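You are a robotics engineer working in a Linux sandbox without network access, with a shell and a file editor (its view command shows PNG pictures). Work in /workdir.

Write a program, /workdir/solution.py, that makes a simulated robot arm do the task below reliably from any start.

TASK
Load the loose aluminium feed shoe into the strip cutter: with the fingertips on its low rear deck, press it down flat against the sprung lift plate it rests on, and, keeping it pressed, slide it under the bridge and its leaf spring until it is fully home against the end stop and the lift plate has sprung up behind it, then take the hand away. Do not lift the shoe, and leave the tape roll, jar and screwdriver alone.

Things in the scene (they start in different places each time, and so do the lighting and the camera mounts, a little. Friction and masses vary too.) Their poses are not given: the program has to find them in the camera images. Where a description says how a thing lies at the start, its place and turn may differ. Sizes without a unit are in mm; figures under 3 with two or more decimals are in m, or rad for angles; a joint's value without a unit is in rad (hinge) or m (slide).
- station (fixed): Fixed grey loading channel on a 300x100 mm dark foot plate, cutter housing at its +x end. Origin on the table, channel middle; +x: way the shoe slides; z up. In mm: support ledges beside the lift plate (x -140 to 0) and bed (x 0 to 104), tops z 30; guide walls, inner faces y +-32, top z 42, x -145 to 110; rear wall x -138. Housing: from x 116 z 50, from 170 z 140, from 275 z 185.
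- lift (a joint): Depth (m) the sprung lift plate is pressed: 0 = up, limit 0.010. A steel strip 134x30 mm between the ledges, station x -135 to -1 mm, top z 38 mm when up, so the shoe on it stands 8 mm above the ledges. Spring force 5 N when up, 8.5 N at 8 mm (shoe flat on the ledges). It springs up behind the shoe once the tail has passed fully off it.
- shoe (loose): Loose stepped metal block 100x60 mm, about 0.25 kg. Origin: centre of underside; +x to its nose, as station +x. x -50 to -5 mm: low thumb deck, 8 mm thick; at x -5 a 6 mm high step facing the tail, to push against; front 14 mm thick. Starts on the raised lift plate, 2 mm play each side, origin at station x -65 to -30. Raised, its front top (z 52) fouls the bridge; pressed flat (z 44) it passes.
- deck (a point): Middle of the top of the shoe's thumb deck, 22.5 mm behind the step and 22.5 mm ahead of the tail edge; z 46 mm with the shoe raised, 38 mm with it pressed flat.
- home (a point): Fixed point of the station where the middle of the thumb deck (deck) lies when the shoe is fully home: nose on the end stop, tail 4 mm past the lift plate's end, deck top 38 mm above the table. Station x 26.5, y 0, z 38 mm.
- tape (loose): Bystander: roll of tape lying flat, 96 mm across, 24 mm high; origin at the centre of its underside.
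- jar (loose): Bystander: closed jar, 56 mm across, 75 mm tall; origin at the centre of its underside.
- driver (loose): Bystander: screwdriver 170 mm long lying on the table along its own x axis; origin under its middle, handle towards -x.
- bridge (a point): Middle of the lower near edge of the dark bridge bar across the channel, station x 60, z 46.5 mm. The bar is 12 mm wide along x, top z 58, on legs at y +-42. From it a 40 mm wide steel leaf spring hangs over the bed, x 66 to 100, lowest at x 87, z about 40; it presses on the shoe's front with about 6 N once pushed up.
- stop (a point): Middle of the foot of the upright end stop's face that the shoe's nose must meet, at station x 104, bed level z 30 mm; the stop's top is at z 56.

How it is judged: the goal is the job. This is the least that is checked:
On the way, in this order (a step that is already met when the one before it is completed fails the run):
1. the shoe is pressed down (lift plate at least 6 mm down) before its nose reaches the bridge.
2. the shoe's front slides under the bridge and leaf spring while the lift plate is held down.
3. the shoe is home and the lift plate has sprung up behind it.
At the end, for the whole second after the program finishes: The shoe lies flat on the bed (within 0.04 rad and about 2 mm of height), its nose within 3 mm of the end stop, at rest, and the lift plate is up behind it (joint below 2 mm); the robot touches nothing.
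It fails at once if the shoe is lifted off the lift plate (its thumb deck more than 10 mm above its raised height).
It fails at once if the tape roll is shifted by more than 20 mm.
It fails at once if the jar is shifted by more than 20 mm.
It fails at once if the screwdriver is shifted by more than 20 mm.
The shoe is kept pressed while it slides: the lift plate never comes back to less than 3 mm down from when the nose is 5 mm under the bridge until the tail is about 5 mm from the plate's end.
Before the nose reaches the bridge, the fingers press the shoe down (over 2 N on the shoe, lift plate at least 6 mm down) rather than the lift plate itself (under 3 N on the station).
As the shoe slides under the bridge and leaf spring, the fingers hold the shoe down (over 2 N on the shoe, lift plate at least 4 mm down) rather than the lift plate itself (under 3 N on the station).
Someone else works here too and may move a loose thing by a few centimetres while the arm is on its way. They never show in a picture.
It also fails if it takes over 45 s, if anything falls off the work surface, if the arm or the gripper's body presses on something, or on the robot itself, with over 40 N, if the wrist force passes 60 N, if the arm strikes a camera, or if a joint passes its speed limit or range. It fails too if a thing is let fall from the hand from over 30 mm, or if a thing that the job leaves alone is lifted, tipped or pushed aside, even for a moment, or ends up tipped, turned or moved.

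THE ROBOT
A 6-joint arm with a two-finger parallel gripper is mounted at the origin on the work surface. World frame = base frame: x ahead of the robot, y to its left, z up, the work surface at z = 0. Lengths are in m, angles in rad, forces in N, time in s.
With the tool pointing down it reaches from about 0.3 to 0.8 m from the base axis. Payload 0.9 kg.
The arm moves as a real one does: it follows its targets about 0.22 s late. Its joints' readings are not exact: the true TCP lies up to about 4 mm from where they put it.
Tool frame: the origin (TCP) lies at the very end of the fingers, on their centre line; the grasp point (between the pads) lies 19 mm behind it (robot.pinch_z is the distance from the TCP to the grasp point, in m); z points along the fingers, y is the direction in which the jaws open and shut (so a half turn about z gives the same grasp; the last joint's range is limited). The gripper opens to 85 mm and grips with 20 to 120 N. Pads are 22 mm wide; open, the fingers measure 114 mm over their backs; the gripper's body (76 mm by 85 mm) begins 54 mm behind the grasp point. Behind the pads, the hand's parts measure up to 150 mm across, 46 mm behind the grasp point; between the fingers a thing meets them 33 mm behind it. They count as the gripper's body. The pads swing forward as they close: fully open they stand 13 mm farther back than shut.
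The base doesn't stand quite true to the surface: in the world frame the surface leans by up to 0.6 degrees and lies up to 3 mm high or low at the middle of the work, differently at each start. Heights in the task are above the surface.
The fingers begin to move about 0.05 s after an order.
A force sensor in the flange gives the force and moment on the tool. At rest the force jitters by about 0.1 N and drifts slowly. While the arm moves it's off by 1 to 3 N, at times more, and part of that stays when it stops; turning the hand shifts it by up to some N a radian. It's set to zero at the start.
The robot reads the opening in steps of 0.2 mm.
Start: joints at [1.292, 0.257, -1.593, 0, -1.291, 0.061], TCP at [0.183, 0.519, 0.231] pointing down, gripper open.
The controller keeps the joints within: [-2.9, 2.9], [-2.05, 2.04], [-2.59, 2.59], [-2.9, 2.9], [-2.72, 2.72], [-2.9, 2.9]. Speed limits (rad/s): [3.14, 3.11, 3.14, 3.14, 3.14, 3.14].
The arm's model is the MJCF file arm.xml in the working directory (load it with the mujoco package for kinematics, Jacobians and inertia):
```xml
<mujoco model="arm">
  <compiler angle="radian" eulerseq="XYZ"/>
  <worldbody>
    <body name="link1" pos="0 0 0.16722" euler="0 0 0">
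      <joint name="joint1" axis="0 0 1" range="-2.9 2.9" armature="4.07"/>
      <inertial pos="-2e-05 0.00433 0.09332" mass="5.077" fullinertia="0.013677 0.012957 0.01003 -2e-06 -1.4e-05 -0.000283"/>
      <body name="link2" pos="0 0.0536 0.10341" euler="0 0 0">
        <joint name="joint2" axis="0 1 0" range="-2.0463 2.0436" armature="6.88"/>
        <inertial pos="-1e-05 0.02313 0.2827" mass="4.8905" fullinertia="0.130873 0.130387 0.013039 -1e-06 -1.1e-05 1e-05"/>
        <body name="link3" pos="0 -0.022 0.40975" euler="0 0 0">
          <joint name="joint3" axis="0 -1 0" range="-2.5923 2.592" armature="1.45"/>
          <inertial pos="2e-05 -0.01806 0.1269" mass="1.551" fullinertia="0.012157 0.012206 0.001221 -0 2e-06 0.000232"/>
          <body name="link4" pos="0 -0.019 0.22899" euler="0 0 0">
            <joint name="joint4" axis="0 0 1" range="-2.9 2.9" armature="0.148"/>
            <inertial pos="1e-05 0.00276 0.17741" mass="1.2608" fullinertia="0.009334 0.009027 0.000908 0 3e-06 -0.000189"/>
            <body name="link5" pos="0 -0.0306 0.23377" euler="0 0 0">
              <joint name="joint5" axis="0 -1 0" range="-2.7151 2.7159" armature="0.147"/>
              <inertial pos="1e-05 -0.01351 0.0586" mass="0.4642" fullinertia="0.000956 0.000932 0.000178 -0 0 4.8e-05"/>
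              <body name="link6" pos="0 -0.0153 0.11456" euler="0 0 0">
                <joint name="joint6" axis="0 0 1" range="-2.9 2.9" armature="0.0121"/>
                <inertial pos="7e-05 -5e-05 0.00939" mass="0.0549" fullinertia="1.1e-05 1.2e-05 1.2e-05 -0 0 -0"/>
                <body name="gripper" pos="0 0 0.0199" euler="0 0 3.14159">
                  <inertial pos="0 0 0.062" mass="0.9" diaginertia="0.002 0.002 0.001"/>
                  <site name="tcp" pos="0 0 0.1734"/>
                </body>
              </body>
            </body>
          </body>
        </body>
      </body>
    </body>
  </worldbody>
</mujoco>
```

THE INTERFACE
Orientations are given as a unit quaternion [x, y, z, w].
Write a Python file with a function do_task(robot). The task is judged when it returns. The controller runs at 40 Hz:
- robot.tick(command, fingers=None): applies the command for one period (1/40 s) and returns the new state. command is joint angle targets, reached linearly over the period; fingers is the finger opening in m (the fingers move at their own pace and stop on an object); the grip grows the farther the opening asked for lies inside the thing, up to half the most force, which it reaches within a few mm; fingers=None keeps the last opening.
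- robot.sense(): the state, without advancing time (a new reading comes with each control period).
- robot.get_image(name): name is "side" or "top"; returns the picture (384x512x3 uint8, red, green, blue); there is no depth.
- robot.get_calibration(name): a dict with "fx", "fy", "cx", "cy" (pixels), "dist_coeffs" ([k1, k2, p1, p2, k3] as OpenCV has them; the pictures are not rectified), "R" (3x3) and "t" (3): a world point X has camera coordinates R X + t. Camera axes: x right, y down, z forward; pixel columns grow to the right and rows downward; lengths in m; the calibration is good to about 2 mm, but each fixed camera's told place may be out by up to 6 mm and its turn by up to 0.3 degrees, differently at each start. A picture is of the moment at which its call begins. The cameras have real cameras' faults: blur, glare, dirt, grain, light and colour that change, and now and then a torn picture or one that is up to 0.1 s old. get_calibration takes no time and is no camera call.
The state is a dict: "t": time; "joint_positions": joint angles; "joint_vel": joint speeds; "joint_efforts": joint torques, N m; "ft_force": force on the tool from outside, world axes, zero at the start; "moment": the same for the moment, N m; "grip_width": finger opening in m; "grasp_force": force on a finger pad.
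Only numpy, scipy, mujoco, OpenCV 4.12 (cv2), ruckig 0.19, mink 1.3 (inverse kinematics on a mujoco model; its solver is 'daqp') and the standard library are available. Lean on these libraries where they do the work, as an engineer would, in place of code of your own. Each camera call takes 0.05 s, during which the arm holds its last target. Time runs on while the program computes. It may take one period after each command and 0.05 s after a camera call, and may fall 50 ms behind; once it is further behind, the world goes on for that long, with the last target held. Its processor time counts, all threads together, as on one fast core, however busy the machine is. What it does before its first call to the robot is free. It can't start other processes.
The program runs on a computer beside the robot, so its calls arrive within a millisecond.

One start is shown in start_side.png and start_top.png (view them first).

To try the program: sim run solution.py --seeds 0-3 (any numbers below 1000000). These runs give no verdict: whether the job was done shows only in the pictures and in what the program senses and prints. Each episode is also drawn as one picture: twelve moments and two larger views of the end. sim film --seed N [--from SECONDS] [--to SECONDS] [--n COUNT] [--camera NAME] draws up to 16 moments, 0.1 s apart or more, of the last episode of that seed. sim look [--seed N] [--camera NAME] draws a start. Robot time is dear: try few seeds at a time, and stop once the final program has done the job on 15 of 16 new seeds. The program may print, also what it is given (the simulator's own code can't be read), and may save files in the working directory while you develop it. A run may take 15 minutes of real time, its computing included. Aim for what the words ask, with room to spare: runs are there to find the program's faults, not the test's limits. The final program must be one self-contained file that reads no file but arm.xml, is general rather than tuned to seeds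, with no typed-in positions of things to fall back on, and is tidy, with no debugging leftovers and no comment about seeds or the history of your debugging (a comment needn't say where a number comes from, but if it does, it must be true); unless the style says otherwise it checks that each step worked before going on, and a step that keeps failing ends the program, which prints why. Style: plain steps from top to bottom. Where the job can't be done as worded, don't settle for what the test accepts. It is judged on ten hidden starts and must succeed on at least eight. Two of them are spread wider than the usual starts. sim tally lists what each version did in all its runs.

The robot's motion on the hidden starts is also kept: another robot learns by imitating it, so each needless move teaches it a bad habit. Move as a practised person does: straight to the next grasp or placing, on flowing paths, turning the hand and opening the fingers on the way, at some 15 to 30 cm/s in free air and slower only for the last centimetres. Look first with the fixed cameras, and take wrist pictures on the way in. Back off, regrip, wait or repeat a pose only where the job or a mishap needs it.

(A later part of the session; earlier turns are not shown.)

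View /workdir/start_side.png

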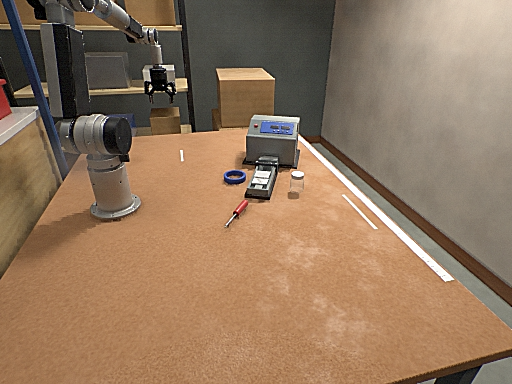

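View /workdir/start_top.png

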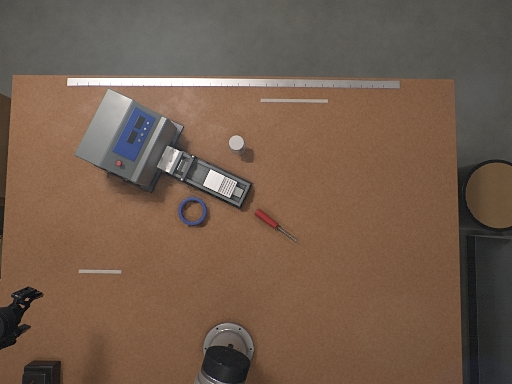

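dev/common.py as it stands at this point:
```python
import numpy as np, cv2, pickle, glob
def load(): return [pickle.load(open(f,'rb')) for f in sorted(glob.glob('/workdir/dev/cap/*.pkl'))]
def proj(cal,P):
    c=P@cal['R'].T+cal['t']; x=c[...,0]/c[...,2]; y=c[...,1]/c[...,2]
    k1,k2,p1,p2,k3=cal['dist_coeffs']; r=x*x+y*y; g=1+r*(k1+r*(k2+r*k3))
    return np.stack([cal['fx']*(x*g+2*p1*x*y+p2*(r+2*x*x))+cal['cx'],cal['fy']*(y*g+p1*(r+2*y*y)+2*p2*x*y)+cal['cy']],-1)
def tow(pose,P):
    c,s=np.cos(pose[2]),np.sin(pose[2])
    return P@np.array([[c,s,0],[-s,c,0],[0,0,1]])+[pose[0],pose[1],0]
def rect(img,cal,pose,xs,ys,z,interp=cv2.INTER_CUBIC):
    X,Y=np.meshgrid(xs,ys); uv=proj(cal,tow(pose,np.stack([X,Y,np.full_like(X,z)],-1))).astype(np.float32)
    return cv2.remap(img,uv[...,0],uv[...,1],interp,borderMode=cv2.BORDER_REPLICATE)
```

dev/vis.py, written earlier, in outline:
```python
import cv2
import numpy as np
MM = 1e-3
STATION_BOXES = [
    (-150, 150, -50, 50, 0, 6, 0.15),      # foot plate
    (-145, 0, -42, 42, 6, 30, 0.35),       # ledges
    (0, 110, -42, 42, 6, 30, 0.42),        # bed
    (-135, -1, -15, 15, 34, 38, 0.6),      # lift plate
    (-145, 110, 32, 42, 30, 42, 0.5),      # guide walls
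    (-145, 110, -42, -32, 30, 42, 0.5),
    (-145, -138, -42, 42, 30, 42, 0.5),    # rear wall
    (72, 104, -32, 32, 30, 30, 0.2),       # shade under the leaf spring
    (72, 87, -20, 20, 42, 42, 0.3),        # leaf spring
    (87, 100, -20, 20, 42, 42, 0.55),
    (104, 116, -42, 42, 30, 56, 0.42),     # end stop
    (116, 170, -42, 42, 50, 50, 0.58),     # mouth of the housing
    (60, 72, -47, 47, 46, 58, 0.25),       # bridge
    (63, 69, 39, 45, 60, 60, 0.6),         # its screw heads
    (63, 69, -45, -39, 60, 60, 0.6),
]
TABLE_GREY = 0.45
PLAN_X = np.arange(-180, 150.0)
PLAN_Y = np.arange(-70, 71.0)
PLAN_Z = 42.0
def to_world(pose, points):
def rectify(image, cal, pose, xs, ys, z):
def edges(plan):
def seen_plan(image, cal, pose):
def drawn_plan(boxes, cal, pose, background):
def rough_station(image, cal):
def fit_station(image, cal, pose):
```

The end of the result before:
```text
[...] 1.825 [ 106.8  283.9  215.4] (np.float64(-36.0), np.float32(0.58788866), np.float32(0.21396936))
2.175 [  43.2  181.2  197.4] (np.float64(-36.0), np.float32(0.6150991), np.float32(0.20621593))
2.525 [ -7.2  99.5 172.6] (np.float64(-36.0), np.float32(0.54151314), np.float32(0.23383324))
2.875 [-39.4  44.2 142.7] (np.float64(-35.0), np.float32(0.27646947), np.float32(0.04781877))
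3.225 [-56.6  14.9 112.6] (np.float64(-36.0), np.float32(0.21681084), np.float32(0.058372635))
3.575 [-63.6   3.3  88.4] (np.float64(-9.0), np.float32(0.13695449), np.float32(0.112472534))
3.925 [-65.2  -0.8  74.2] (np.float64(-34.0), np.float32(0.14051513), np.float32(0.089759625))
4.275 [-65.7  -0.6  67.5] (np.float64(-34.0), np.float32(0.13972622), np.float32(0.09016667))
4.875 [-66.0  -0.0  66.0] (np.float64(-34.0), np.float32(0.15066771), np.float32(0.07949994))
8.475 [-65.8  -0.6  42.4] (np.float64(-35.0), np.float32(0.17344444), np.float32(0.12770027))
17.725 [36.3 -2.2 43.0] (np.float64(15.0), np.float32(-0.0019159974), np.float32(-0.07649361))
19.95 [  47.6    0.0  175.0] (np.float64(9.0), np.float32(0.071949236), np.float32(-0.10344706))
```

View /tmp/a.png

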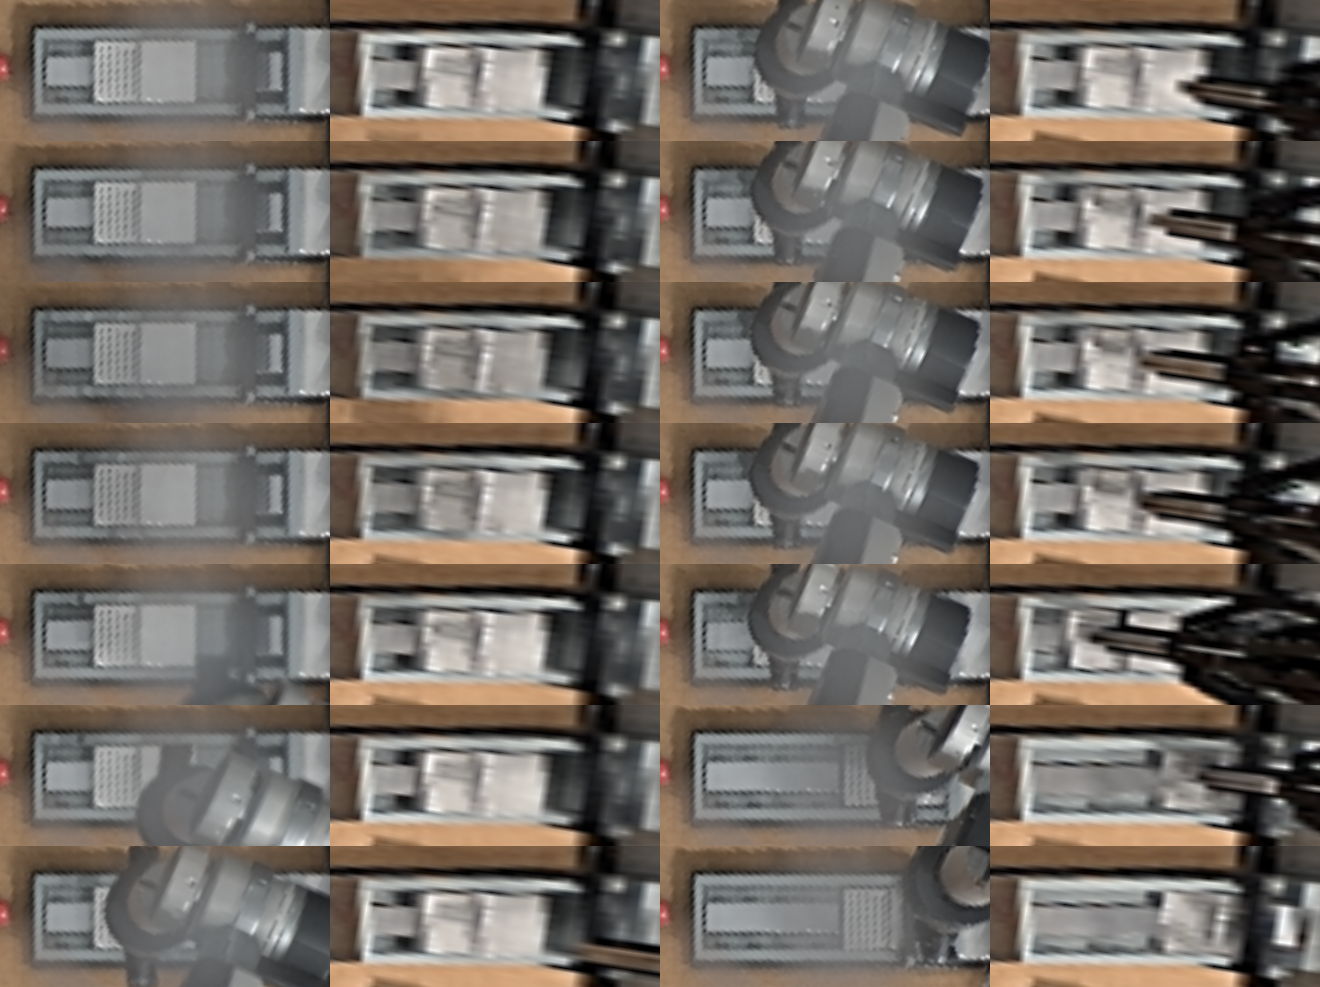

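```bash
cd /workdir/dev; cat > side.py <<'E'
from common import load
from vis import *
D=load(); out=[]
for d in D:
    cal=d['top_cal']; img=d['top'][0].astype(np.float32); q,m=fit_station(img,cal,rough_station(img,cal)); s=fit_shoe(img,cal,q)
    r=rectify(d['side'][0],d['side_cal'],q,PLAN_X,PLAN_Y,46)[...,::-1].copy()
    for x in (s[0]-50,s[0]+50,60,-145): cv2.line(r,(int(x)+180,10),(int(x)+180,40),(0,0,255))
    out.append(r)
cv2.imwrite('/tmp/a.png',np.vstack([np.hstack(out[i*4:i*4+4]) for i in range(6)]))
E
python side.py
```

View /tmp/a.png

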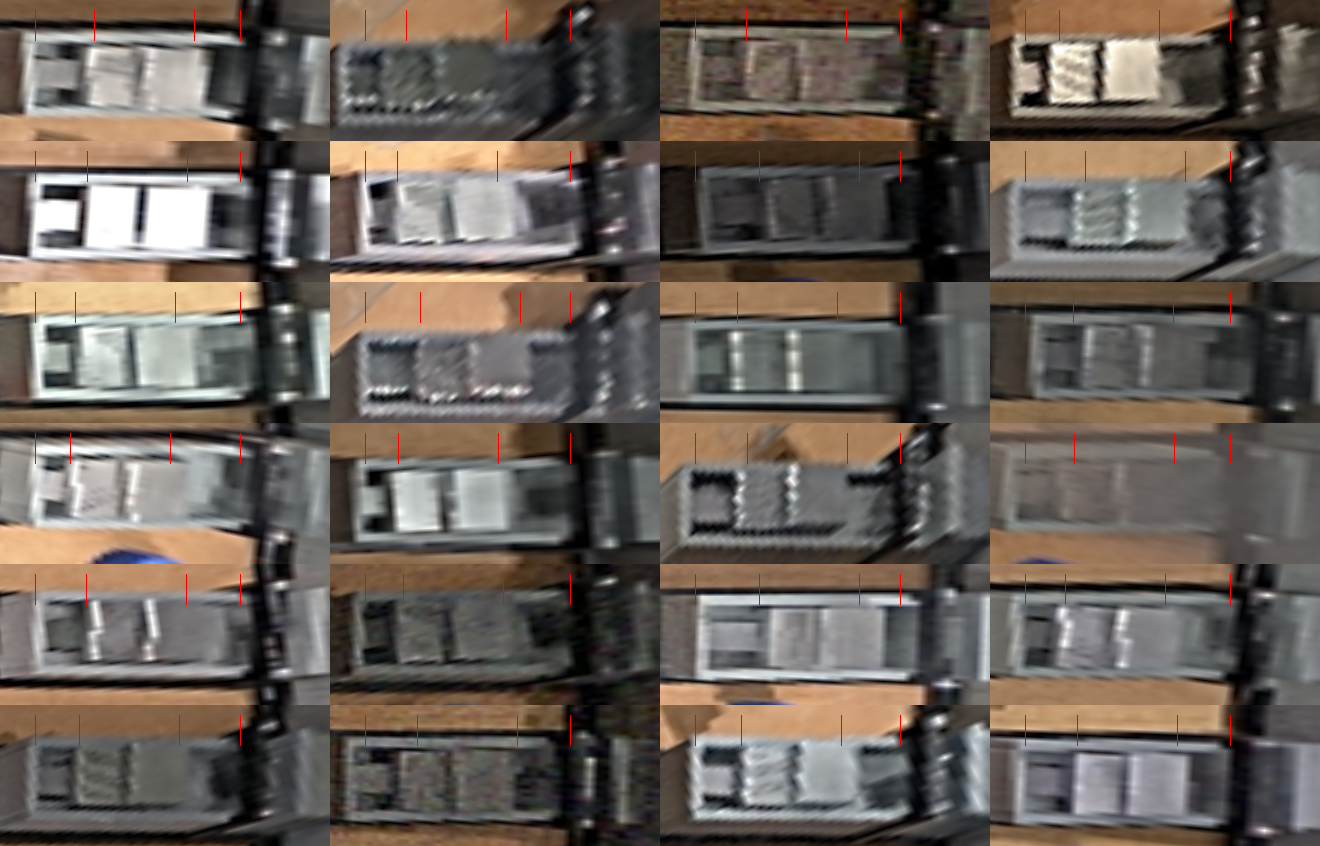

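```bash
cd /workdir/dev; cat > deck.py <<'E'
from common import load
from vis import *
import pickle
def fit_deck(image, cal, pose, front):
    shoe = drawn_plan([(-135,0,-42,42,30,30,.35),(-135,-1,-15,15,38,38,.6),(-145,110,32,42,30,42,.5),(-145,110,-42,-32,30,42,.5),(-50, -5, -30, 30, 46, 46, 0.7), (-5, 50, -30, 30, 52, 52, 0.8)][0:2]+[(-50, -5, -30, 30, 46, 46, 0.7), (-5, 50, -30, 30, 52, 52, 0.8)], cal, pose, 0.35)
    model = shoe[np.ix_(abs(PLAN_Y) <= 34, (PLAN_X>=-62)&(PLAN_X<=front))]
    span = (PLAN_X >= -86 - 62) & (PLAN_X <= 60 + front)
    score = cv2.matchTemplate(seen_plan(image, cal, pose)[np.ix_(abs(PLAN_Y) <= 37, span)], model, cv2.TM_CCOEFF_NORMED).max(axis=0)
    k=score.argmax()
    return -86.0 + k, score.max(), score[abs(np.arange(len(score))-k)>8].max()
np.set_printoptions(suppress=True,precision=2,linewidth=200)
if __name__=='__main__':
  for d in load():
    cal=d['top_cal']; img=d['top'][0].astype(np.float32); q,m=fit_station(img,cal,rough_station(img,cal))
    print(np.array(fit_shoe(img,cal,q)),*[np.array(fit_deck(img,cal,q,f)) for f in (57,5,-15,-35)])
  d=pickle.load(open('log/probe.pkl','rb'))
  for t,p,a,b in d['I']: print(t,*[np.array(fit_deck(a.astype(np.float32),d['cal'],d['pose'],f)) for f in (57,5,-15,-35)])
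E
python deck.py
```

```text
[-36.     0.53   0.19] [-36.     0.66   0.31] [-35.     0.74   0.69] [-35.     0.79   0.72] [-35.     0.83   0.66]
[-54.     0.62   0.37] [-54.     0.77   0.41] [-53.     0.75   0.67] [-53.     0.77   0.65] [-53.     0.8    0.54]
[-44.     0.63   0.33] [-44.     0.78   0.37] [-42.     0.75   0.61] [-42.     0.74   0.62] [-43.     0.79   0.53]
[-61.     0.48   0.1 ] [-62.     0.71   0.33] [-61.     0.69   0.63] [-61.     0.74   0.62] [-61.     0.79   0.51]
[-43.     0.42   0.11] [-43.     0.68   0.33] [-42.     0.65   0.57] [-43.     0.69   0.56] [-43.     0.76   0.51]
[-63.     0.62   0.3 ] [-63.     0.77   0.39] [-62.     0.77   0.7 ] [-62.     0.77   0.7 ] [-62.     0.81   0.61]
[-31.     0.54   0.11] [-31.     0.76   0.27] [-29.     0.73   0.63] [-30.     0.73   0.64] [-30.     0.78   0.53]
[-35.     0.63   0.26] [-35.     0.81   0.36] [-34.     0.75   0.68] [-34.     0.76   0.69] [-34.     0.8    0.59]
[-55.     0.62   0.18] [-55.     0.82   0.31] [-53.     0.77   0.62] [-53.     0.76   0.61] [-53.     0.82   0.51]
[-40.     0.54   0.26] [-40.     0.7    0.37] [-39.     0.71   0.63] [-39.     0.73   0.63] [-39.     0.79   0.59]
[-53.     0.69   0.26] [-54.     0.84   0.43] [-52.     0.78   0.64] [-53.     0.79   0.59] [-53.     0.8    0.46]
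[-47.     0.59   0.24] [-47.     0.74   0.34] [-46.     0.74   0.64] [-46.     0.76   0.66] [-46.     0.8    0.57]
[-60.     0.52   0.15] [-60.     0.76   0.27] [-59.     0.71   0.61] [-59.     0.72   0.62] [-59.     0.75   0.51]
[-62.     0.59   0.22] [-62.     0.73   0.32] [-61.     0.74   0.7 ] [-62.     0.77   0.71] [-62.     0.81   0.63]
[-43.     0.63   0.15] [-43.     0.82   0.35] [-42.     0.74   0.57] [-42.     0.73   0.55] [-42.     0.78   0.46]
[-46.     0.67   0.29] [-46.     0.81   0.43] [-44.     0.79   0.66] [-45.     0.83   0.67] [-45.     0.86   0.56]
[-44.     0.66   0.19] [-44.     0.8    0.35] [-43.     0.71   0.62] [-43.     0.72   0.64] [-43.     0.77   0.56]
[-57.     0.48   0.24] [-57.     0.7    0.38] [-56.     0.65   0.64] [-10.     0.67   0.66] [-56.     0.72   0.65]
[-31.     0.57   0.2 ] [-31.     0.79   0.39] [-30.     0.75   0.63] [-30.     0.74   0.61] [-30.     0.78   0.5 ]
[-55.     0.64   0.18] [-55.     0.81   0.34] [-54.     0.77   0.65] [-54.     0.78   0.63] [-54.     0.8    0.51]
[-51.     0.64   0.21] [-52.     0.81   0.32] [-50.     0.75   0.64] [-51.     0.75   0.63] [-51.     0.79   0.52]
[-43.     0.5    0.16] [-43.     0.75   0.36] [-43.     0.71   0.68] [-43.     0.71   0.67] [-43.     0.75   0.57]
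[-49.     0.54   0.14] [-49.     0.72   0.29] [-47.     0.74   0.65] [-48.     0.74   0.68] [-47.     0.79   0.57]
[-43.     0.71   0.27] [-43.     0.83   0.37] [-42.     0.81   0.69] [-42.     0.83   0.71] [-42.     0.85   0.59]
1.125 [-36.     0.66   0.31] [-35.     0.75   0.69] [-35.     0.79   0.72] [-35.     0.84   0.66]
1.475 [-36.     0.68   0.32] [-35.     0.76   0.68] [-35.    0.8   0.7] [-35.     0.84   0.62]
1.825 [-36.     0.68   0.31] [-35.     0.76   0.71] [-36.     0.81   0.73] [-36.     0.85   0.65]
2.175 [-36.     0.71   0.32] [-35.     0.79   0.7 ] [-36.     0.83   0.71] [-36.     0.87   0.65]
2.525 [-36.     0.65   0.29] [-35.     0.75   0.68] [-35.     0.8    0.71] [-35.     0.84   0.65]
2.875 [-35.     0.39   0.13] [-36.     0.67   0.21] [-36.     0.8    0.23] [-36.     0.85   0.27]
3.225 [-36.     0.3    0.16] [-36.     0.47   0.24] [-36.     0.57   0.31] [-36.     0.77   0.46]
3.575 [-34.     0.22   0.15] [17.    0.29  0.28] [-36.     0.35   0.34] [-35.     0.42   0.42]
3.925 [-35.     0.24   0.17] [-35.     0.34   0.2 ] [-35.     0.38   0.29] [-35.     0.49   0.39]
4.275 [-35.     0.23   0.17] [-35.     0.33   0.21] [-35.     0.36   0.33] [-35.     0.48   0.42]
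4.875 [-35.     0.25   0.16] [-35.     0.34   0.23] [-35.     0.37   0.33] [-35.     0.49   0.42]
8.475 [-35.     0.22   0.16] [-35.     0.29   0.24] [50.    0.36  0.29] [50.    0.45  0.37]
17.725 [38.   0.2  0.2] [55.    0.35  0.08] [55.    0.46  0.09] [55.    0.62  0.2 ]
19.95 [9.   0.3  0.29] [55.   0.6  0.2] [54.    0.63  0.08] [54.    0.68  0.21]
```

```bash
cd /workdir; cat > solution.py <<'E'
"""Load the feed shoe into the strip cutter: look, reach, press, slide home, withdraw, check.

Lengths are in mm and forces in N, in the station's frame, unless a comment says otherwise.
A station pose is (x, y, yaw) in the world frame.
"""
import cv2
import mink
import mujoco
import numpy as np
import ruckig
from scipy.interpolate import BPoly
from scipy.spatial.transform import Rotation

MM = 1e-3
PERIOD = 1 / 40
ATTEMPTS = 3

# The job
SHOE_HOME = 54          # x of the shoe's origin with its nose on the end stop
SHOE_SEATED = 50        # from here on its tail is off the lift plate
PRESS_POINT = -29       # x on the shoe at which the fingertips are set down
DECK_RAISED = 46
DECK_FLAT = 38
FINGERS_HOME = 38       # x of the fingertips when they lie against the step of a shoe that is home
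PLACE_ERROR = 12        # the most that camera, arm and table errors add up to

# Speeds (mm/s) and forces
FREE_SPEED = 270
FREE_ACCELERATION = 700
TOUCH_SPEED = 22
PRESS_SPEED = 11
SLIDE_SPEED = 70
SEAT_SPEED = 24
TOUCH_FORCE = 2.2       # the lift plate begins to yield
FLAT_FORCE = 10         # more than the lift spring gives: the shoe lies on the ledges
HOLD_FORCE = 19
SEAT_FORCE = 24         # more than the leaf spring and friction give: the nose is on the stop
SAFE_FORCE = 48

# What the top camera sees, in painting order: x from, x to, y from, y to, z from, z to, grey of the top.
LIFT_BOXES = [
    (-145, 0, -42, 42, 6, 30, 0.35),       # ledges
    (-135, -1, -15, 15, 34, 38, 0.6),      # lift plate
]
STATION_BOXES = [
    (-150, 150, -50, 50, 0, 6, 0.15),      # foot plate
    (0, 110, -42, 42, 6, 30, 0.42),        # bed
    *LIFT_BOXES,
    (-145, 110, 32, 42, 30, 42, 0.5),      # guide walls
    (-145, 110, -42, -32, 30, 42, 0.5),
    (-145, -138, -42, 42, 30, 42, 0.5),    # rear wall
    (72, 104, -32, 32, 30, 30, 0.2),       # shade under the leaf spring
    (72, 87, -20, 20, 42, 42, 0.3),        # leaf spring
    (87, 100, -20, 20, 42, 42, 0.55),
    (104, 116, -42, 42, 30, 56, 0.42),     # end stop
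    (116, 170, -42, 42, 50, 50, 0.58),     # mouth of the housing
    (60, 72, -47, 47, 46, 58, 0.25),       # bridge
    (63, 69, 39, 45, 60, 60, 0.6),         # its screw heads
    (63, 69, -45, -39, 60, 60, 0.6),
]
SHOE_BOXES = [
    (-50, -5, -30, 30, 46, 46, 0.7),       # thumb deck
    (-5, 50, -30, 30, 52, 52, 0.8),        # front
]
TABLE_GREY = 0.45
CHANNEL_GREY = 0.35
GOOD_MATCH = 0.45

# A plan is a view of the channel from above, 1 mm to the pixel, true to scale at the top of the walls.
PLAN_X = np.arange(-180, 150.0)
PLAN_Y = np.arange(-70, 71.0)
PLAN_Z = 42


class StepFailed(Exception):
    """A step did not have its intended effect; the message says why."""


# ---------------------------------------------------------------- frames

def turn(yaw):
    return Rotation.from_euler("z", yaw).as_matrix()


def to_world(pose, points):
    return np.asarray(points) @ turn(pose[2]).T + [pose[0], pose[1], 0]


def to_station(pose, points):
    return (np.asarray(points) - [pose[0], pose[1], 0]) @ turn(pose[2])


# ---------------------------------------------------------------- seeing

def picture(robot, frames=1):
    """A top picture; the median of several frames is free of tears and has less grain."""
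    return np.median([robot.get_image("top") for _ in range(frames)], axis=0).astype(np.float32)


def rectify(image, cal, pose, xs, ys, z):
    """Resample a picture on the level grid xs by ys at height z in the frame of a pose."""
    lens = np.array([[cal["fx"], 0, cal["cx"]], [0, cal["fy"], cal["cy"]], [0, 0, 1]])
    grid = to_world(pose, [[xs[0], ys[0], z], [xs[1], ys[0], z], [xs[0], ys[1], z]])
    corner, right, down = MM * grid @ cal["R"].T + cal["t"]
    to_grid = np.linalg.inv(np.column_stack([right - corner, down - corner, corner]))
    u, v = cv2.initUndistortRectifyMap(lens, cal["dist_coeffs"], None, to_grid, (len(xs), len(ys)), cv2.CV_32FC1)
    return cv2.remap(image, u, v, cv2.INTER_LINEAR, borderMode=cv2.BORDER_REPLICATE)


def edges(plan):
    """Band-pass a plan, so that neither grain nor uneven light counts."""
    return cv2.GaussianBlur(plan, (0, 0), 1.5) - cv2.GaussianBlur(plan, (0, 0), 8)


def seen_plan(image, cal, pose):
    return rectify(np.log(cv2.cvtColor(image, cv2.COLOR_RGB2GRAY) + 20), cal, pose, PLAN_X, PLAN_Y, PLAN_Z)


def drawn_plan(boxes, background, cal, pose):
    """The plan that the camera would give of these boxes."""
    eye = to_station(pose, -cal["R"].T @ cal["t"] / MM)
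    plan = np.full((len(PLAN_Y), len(PLAN_X)), background, np.float32)
    for x0, x1, y0, y1, z0, z1, grey in boxes:
        corners = np.array([(x, y, z) for z in (z0, z1) for x, y in ((x0, y0), (x1, y0), (x1, y1), (x0, y1))])
        flat = eye[:2] + (corners[:, :2] - eye[:2]) * (eye[2] - PLAN_Z) / (eye[2] - corners[:, 2:])
        pixels = np.round(16 * (flat - [PLAN_X[0], PLAN_Y[0]])).astype(np.int32)
        cv2.fillConvexPoly(plan, cv2.convexHull(pixels), grey / 2, shift=4)
        cv2.fillConvexPoly(plan, pixels[4:], grey, shift=4)
    return plan


def rough_station(image, cal):
    """Search the whole table for the station's outline: a grey channel and housing on a warm ground."""
    smooth = cv2.GaussianBlur(image, (0, 0), 1.5)
    warmth = (smooth[..., 0] - smooth[..., 2]) / (smooth.sum(axis=2) + 30)
    xs, ys, near = np.arange(-200, 1300, 12.0), np.arange(-950, 950, 12.0), np.arange(-33, 34) * 12.0
    low, high = (rectify(warmth, cal, (0, 0, 0), xs, ys, z) for z in (30, 160))
    dx, dy = np.meshgrid(near, near)
    found = []
    for yaw in np.radians(np.arange(0, 360, 6)):
        x, y = dx * np.cos(yaw) + dy * np.sin(yaw), abs(dy * np.cos(yaw) - dx * np.sin(yaw))
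        channel = (x > -150) & (x < 130) & (y < 48)
        around = (x > -180) & (x < 130) & (y < 80) & ~channel
        housing = (x > 190) & (x < 380) & (y < 100)
        score = (cv2.matchTemplate(low, np.float32(around / around.sum() - channel / channel.sum()), cv2.TM_CCORR)
                 - 0.3 * cv2.matchTemplate(high, np.float32(housing / housing.sum()), cv2.TM_CCORR))
        _, best, _, (col, row) = cv2.minMaxLoc(score)
        found.append((best, xs[col] - near[0], ys[row] - near[0], yaw))
    return max(found)[1:]


def fit_station(image, cal, pose):
    """Refine a station pose by matching the drawn channel. Returns the pose and the match (1 at best)."""
    for swing, cols, rows in ((np.radians(6), 26, 16), (np.radians(1), 6, 6)):
        model = edges(drawn_plan(STATION_BOXES, TABLE_GREY, cal, pose))
        model[np.ix_(abs(PLAN_Y) < 36, (PLAN_X > -120) & (PLAN_X < 30))] = 0   # the shoe lies somewhere in here
        found = []
        for yaw in pose[2] + np.linspace(-swing, swing, 9):
            trial = (pose[0], pose[1], yaw)
            seen = edges(seen_plan(image, cal, trial))
            score = cv2.matchTemplate(seen, model[rows:-rows, cols:-cols], cv2.TM_CCOEFF_NORMED)
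            _, best, _, (col, row) = cv2.minMaxLoc(score)
            found.append((best, *to_world(trial, [col - cols, row - rows, 0])[:2], yaw))
        match, *pose = max(found)
    return pose, match


def fit_shoe(image, cal, pose):
    """The x of the shoe in the channel, or None if it does not show clearly.

    The whole shoe and its tail are matched separately, as the bridge or the hand may hide its front.
    """
    model = edges(drawn_plan(LIFT_BOXES + SHOE_BOXES, CHANNEL_GREY, cal, pose))[abs(PLAN_Y) <= 34]
    seen = edges(seen_plan(image, cal, pose))[abs(PLAN_Y) <= 37]
    places = np.arange(-88, 61.0)
    score = 0
    for back, front in ((-62, 57), (-62, -30)):
        part = model[:, (PLAN_X >= back) & (PLAN_X <= front)]
        strip = seen[:, (PLAN_X >= places[0] + back) & (PLAN_X <= places[-1] + front)]
        score = score + cv2.matchTemplate(strip, part, cv2.TM_CCOEFF_NORMED).max(axis=0) / 2
    return places[score.argmax()] if score.max() > GOOD_MATCH else None


# ---------------------------------------------------------------- moving

class Arm:
    """Steers the shut fingertips, pointing down, in the station's frame."""

    def __init__(self, robot, model, pose):
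        self.robot, self.pose = robot, pose
        self.state = robot.sense()
        self.measured = mink.Configuration(model, self.state["joint_positions"])
        self.planned = mink.Configuration(model, self.state["joint_positions"])
        self.task = mink.FrameTask("tcp", "site", position_cost=1.0, orientation_cost=0.3)
        self.target = self.position()
        self.heading = self.tool().rotation().compute_yaw_radians() - pose[2]
        self.recent_forces = [self.state["ft_force"]]
        self.tare()

    def tool(self):
        self.measured.update(self.state["joint_positions"])
        return self.measured.get_transform_frame_to_world("tcp", "site")

    def position(self):
        return to_station(self.pose, self.tool().translation() / MM)

    def tare(self):
        self.force_zero = np.mean(self.recent_forces, axis=0)

    def force(self):
        return (np.mean(self.recent_forces[-2:], axis=0) - self.force_zero) @ turn(self.pose[2])

    def move(self, target):
        """Command one period."""
        self.target = np.array(target, float)
        down = mink.SO3.from_rpy_radians(np.pi, 0, self.pose[2] + self.heading)
        self.task.set_target(mink.SE3.from_rotation_and_translation(down, MM * to_world(self.pose, target)))
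        for _ in range(2):
            velocity = mink.solve_ik(self.planned, [self.task], PERIOD, "daqp", damping=1e-8)
            self.planned.integrate_inplace(velocity, PERIOD)
        self.state = self.robot.tick(self.planned.q, fingers=0.0)
        self.recent_forces = self.recent_forces[-7:] + [self.state["ft_force"]]

    def advance(self, velocity):
        """Move at a velocity for one period, unless something is in the way."""
        if np.linalg.norm(self.force()) > SAFE_FORCE:
            raise StepFailed("the force on the hand grew too large")
        self.move(self.target + PERIOD * np.array(velocity))


def sweep(arm, control_points, end_speed=0):
    """Yield, period by period, the point due on a Bezier curve and the share of the curve covered."""
    points = BPoly(np.array(control_points, float)[:, None], [0, 1])(np.linspace(0, 1, 400))
    lengths = np.r_[0, np.cumsum(np.linalg.norm(np.diff(points, axis=0), axis=1))]
    request, timing = ruckig.InputParameter(1), ruckig.Trajectory(1)
    request.target_position, request.target_velocity = [lengths[-1]], [end_speed]
    request.max_velocity, request.max_acceleration = [FREE_SPEED], [FREE_ACCELERATION]
    request.max_jerk = [5 * FREE_ACCELERATION]
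    ruckig.Ruckig(1).calculate(request, timing)
    start, time = arm.robot.sense()["t"], 0
    while time < timing.duration:
        time = min(arm.robot.sense()["t"] + PERIOD - start, timing.duration)
        covered = timing.at_time(time)[0][0]
        yield np.array([np.interp(covered, lengths, axis) for axis in points.T]), covered / lengths[-1]


def ease(share):
    share = np.clip(share, 0, 1)
    return share * share * (3 - 2 * share)


# ---------------------------------------------------------------- the steps

def survey(robot, cal):
    """Find the station and the shoe."""
    for _ in range(ATTEMPTS):
        image = picture(robot, frames=3)
        pose, match = fit_station(image, cal, rough_station(image, cal))
        shoe = fit_shoe(image, cal, pose)
        if match > GOOD_MATCH and shoe is not None:
            return pose, shoe
    raise StepFailed("the station and its shoe do not show in the top camera")


def reach(arm, cal, shoe):
    """Arc over the housing and down to just above the deck, turning the jaws across the channel.

    Just before the hand hides the shoe, look whether it has been moved, and bend the path to it.
    """
    start, heading = arm.target, arm.heading
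    quarter = (heading + np.pi / 2) % np.pi - np.pi / 2
    hover = np.array([shoe + PRESS_POINT, 0, DECK_RAISED + PLACE_ERROR])
    shift, looked_at = 0, None
    for point, share in sweep(arm, [start, [*hover[:2], start[2]], hover], TOUCH_SPEED):
        if looked_at is not None:
            point[0] += shift * ease((share - looked_at) / (0.97 - looked_at))
        arm.heading = heading - quarter * ease(share / 0.8)
        arm.move(point)
        if looked_at is None and np.linalg.norm((arm.position() - hover)[:2]) < 110:
            looked_at, shift = share, shoe_shift(arm, cal, shoe)
        if np.linalg.norm(arm.force()) > 15:
            raise StepFailed("the hand met something on its way")


def shoe_shift(arm, cal, shoe):
    """How far the shoe has been moved along the channel; a move counts once two pictures agree on it."""
    first = fit_shoe(picture(arm.robot), cal, arm.pose)
    if first is not None and abs(first - shoe) <= 3:
        return 0
    second = fit_shoe(picture(arm.robot), cal, arm.pose)
    if second is None or (first is not None and abs(second - first) > 3):
        return 0
    return second - shoe


def press(arm):
    """Come down on the deck and press the shoe flat on the ledges."""
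    arm.tare()
    while arm.force()[2] < FLAT_FORCE:
        if arm.position()[2] < DECK_FLAT - PLACE_ERROR:
            raise StepFailed("the fingertips found nothing to press")
        if arm.force()[2] < TOUCH_FORCE:
            arm.advance([0, 0, -TOUCH_SPEED])
        else:
            lead = arm.position()[2] - arm.target[2]
            arm.advance([0, 0, -np.clip((2.2 - lead) / PERIOD, 0, PRESS_SPEED)])
    if arm.position()[2] > DECK_FLAT + PLACE_ERROR:
        raise StepFailed("the shoe would not go down")


def slide(arm):
    """Slide the shoe along at a steady downward force until it stops against the end stop."""
    speed = 0
    while -arm.force()[0] < SEAT_FORCE:
        x, down = arm.position()[0], arm.force()[2]
        if x > FINGERS_HOME + PLACE_ERROR:
            raise StepFailed("the shoe did not meet the end stop")
        if down < FLAT_FORCE - 4:
            raise StepFailed("the fingertips lost their hold on the deck")
        wanted = np.interp(arm.target[0], [0, 25], [SLIDE_SPEED, SEAT_SPEED])
        speed = min(wanted, speed + 200 * PERIOD)
        arm.advance([speed, 0, 0.2 * (down - HOLD_FORCE)])
    if arm.position()[0] < FINGERS_HOME - 2.5 * PLACE_ERROR:
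        raise StepFailed("the shoe stuck on the way")


def withdraw(arm):
    """Take the load off, rise clear of the step and the bridge, and leave the deck in the camera's view."""
    here = arm.position()
    path = [here, here + [-12, 0, 40], [here[0], 0, 170], [110, 0, 190]]
    for point, _ in sweep(arm, path):
        arm.move(point)
    while np.linalg.norm(arm.position() - arm.target) > 5:
        arm.move(arm.target)


def do_task(robot):
    model = mujoco.MjModel.from_xml_path("arm.xml")
    cal = robot.get_calibration("top")
    try:
        pose, shoe = survey(robot, cal)
    except StepFailed as reason:
        print(f"Stopped: {reason}.")
        return
    arm = Arm(robot, model, pose)

    for _ in range(ATTEMPTS):
        try:
            reach(arm, cal, shoe)
            press(arm)
            slide(arm)
        except StepFailed as reason:
            print(f"Backing off: {reason}.")
        withdraw(arm)

        shoe = fit_shoe(picture(robot, frames=3), cal, pose)
        if shoe is None:
            print("Stopped: the shoe does not show in the top camera, so its place could not be checked.")
            return
        if shoe >= SHOE_SEATED:
            print(f"The shoe is home: seen at x = {shoe:.0f} mm, home is {SHOE_HOME} mm.")
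            return
        print(f"The shoe is {SHOE_HOME - shoe:.0f} mm short of home.")
    print(f"Stopped: the shoe is not home after {ATTEMPTS} attempts.")
E
cat > dev/wrap_tail.py <<'E'

# ---- development logging
import pickle, time as _time, os as _os
_LOG=dict(L=[],I=[],ev=[])
class _Proxy:
    def __init__(s,r): s.r=r
    def __getattr__(s,n): return getattr(s.r,n)
    def get_image(s,n):
        t=s.r.sense()['t']; im=s.r.get_image(n); _LOG['I'].append((t,im)); return im
_move=Arm.move
def _m(self,t):
    _move(self,t); _LOG['L'].append((self.state['t'],self.target.copy(),self.position(),self.force(),self.state['joint_positions'])); _LOG['pose']=self.pose
Arm.move=_m
def _wrap(n):
    f=globals()[n]
    def g(*a,**k):
        t=_R.sense()['t']; r=f(*a,**k); _LOG['ev'].append((n,t,_R.sense()['t'],r)); return r
    globals()[n]=g
for _n in ('survey','reach','shoe_shift','press','slide','withdraw'): _wrap(_n)
_do=do_task
def do_task(robot):
    global _R; _R=robot
    try: _do(_Proxy(robot))
    finally:
        _LOG['cal']=robot.get_calibration('top'); name=f'{_time.time():.2f}'
        pickle.dump(_LOG,open(f'dev/log/{name}.pkl','wb')); print('log',name)
E
cat > dev/rep.py <<'E'
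import sys,pickle,glob,numpy as np,cv2
sys.path.insert(0,'/workdir')
import solution as S
np.set_printoptions(suppress=True,precision=1,linewidth=200,floatmode='fixed',sign=' ')
n=int(sys.argv[1]); step=int(sys.argv[2]) if len(sys.argv)>2 else 0
out=[]
for f in sorted(glob.glob('/workdir/dev/log/1*.pkl'))[-n:]:
    d=pickle.load(open(f,'rb')); L=d['L']; T=np.array([l[0] for l in L]); P=np.array([l[2] for l in L]); F=np.array([l[3] for l in L])
    print(f[-17:-4],np.array(d['pose'])*[1,1,57.3],'shoe',[ (round(t,1),S.fit_shoe(im.astype(np.float32),d['cal'],d['pose'])) for t,im in d['I'][2:-2]].__repr__().replace('np.float64',''))
    for name,t0,t1,r in d['ev']:
        k=(T>t0)&(T<=t1)
        if name in('reach','press','slide','withdraw'):
            print(f'   {name:9s}{t0:5.2f}-{t1:5.2f} end',P[k][-1],'Fmin',F[k].min(0),'Fmax',F[k].max(0), ('bump %.1f'%(-F[k&(P[:,0]<18),0].min()) if name=='slide' else ''))
    if step:
        for l in L[::step]: print(f'{l[0]:.2f}',l[1],l[2],l[3])
    ims=[d['I'][0][1],d['I'][3][1],d['I'][-1][1]]
    out.append(np.hstack([S.rectify(im,d['cal'],d['pose'],np.arange(-380,140,1.),np.arange(180,-180,-1.),42)[::2,::2] for im in ims]+[cv2.resize(S.rectify(ims[-1],d['cal'],d['pose'],np.arange(-60,130,.5),np.arange(45,-45,-.5),42),(380,180))])[...,::-1])
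cv2.imwrite('/tmp/a.png',np.vstack(out))
E
cat > dev/offline.py <<'E'
import sys,time; sys.path.insert(0,'/workdir')
import solution as S, numpy as np, pickle
from common import load
for d in load():
    cal=d['top_cal']; t=time.process_time(); img=np.median(d['top'][:3],axis=0).astype(np.float32); q,m=S.fit_station(img,cal,S.rough_station(img,cal)); t1=time.process_time(); s=S.fit_shoe(img,cal,q); t2=time.process_time()
    print(np.round(q,2),round(m,2),s,round(t1-t,3),round(t2-t1,3))
d=pickle.load(open('log/probe.pkl','rb')); p=d['pose']*[1e3,1e3,1]
print([S.fit_shoe(a.astype(np.float32),d['cal'],p) for t,_,a,b in d['I']])
E
cd dev; python offline.py
```

```text
[609.98 -23.13   1.13] 0.64 -36.0 0.251 0.009
[544.01 166.01   1.98] 0.65 -54.0 0.208 0.009
[ 630.39 -112.07    1.19] 0.69 -43.0 0.213 0.008
[ 461.23 -112.91    1.64] 0.78 -61.0 0.203 0.007
[627.42  11.29   1.2 ] 0.74 -43.0 0.191 0.007
[670.05 -83.95   1.37] 0.65 -62.0 0.194 0.008
[476.83 -51.26   1.46] 0.79 -30.0 0.212 0.008
[502.77  -6.08   1.83] 0.81 -34.0 0.204 0.008
[588.15 -77.19   1.33] 0.74 -54.0 0.198 0.008
[693.79  -4.71   1.82] 0.65 -39.0 0.192 0.007
[627.79 136.32   1.28] 0.77 -53.0 0.201 0.008
[550.25  43.53   1.25] 0.78 -46.0 0.199 0.007
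[519.19 -29.98   1.15] 0.77 -59.0 0.193 0.008
[603.44  84.16   1.35] 0.69 -62.0 0.204 0.008
[593.22 -59.45   1.9 ] 0.77 -43.0 0.206 0.01
[561.49 137.41   1.16] 0.75 -45.0 0.236 0.009
[568.99 -62.13   1.43] 0.8 -43.0 0.228 0.011
[594.5  -82.3    1.45] 0.72 -57.0 0.207 0.008
[ 609.38 -108.      1.2 ] 0.69 -31.0 0.22 0.007
[608.46  34.32   1.18] 0.8 -55.0 0.22 0.009
[ 540.03 -123.1     1.59] 0.75 -51.0 0.226 0.006
[ 569.87 -122.72    1.2 ] 0.75 -43.0 0.219 0.008
[514.78  11.33   1.71] 0.72 -48.0 0.208 0.01
[580.64  77.24   1.22] 0.77 -43.0 0.205 0.006
[np.float64(-36.0), np.float64(-36.0), np.float64(-36.0), np.float64(-36.0), np.float64(-36.0), np.float64(-35.0), np.float64(-36.0), None, None, None, None, None, None, np.float64(54.0)]
```

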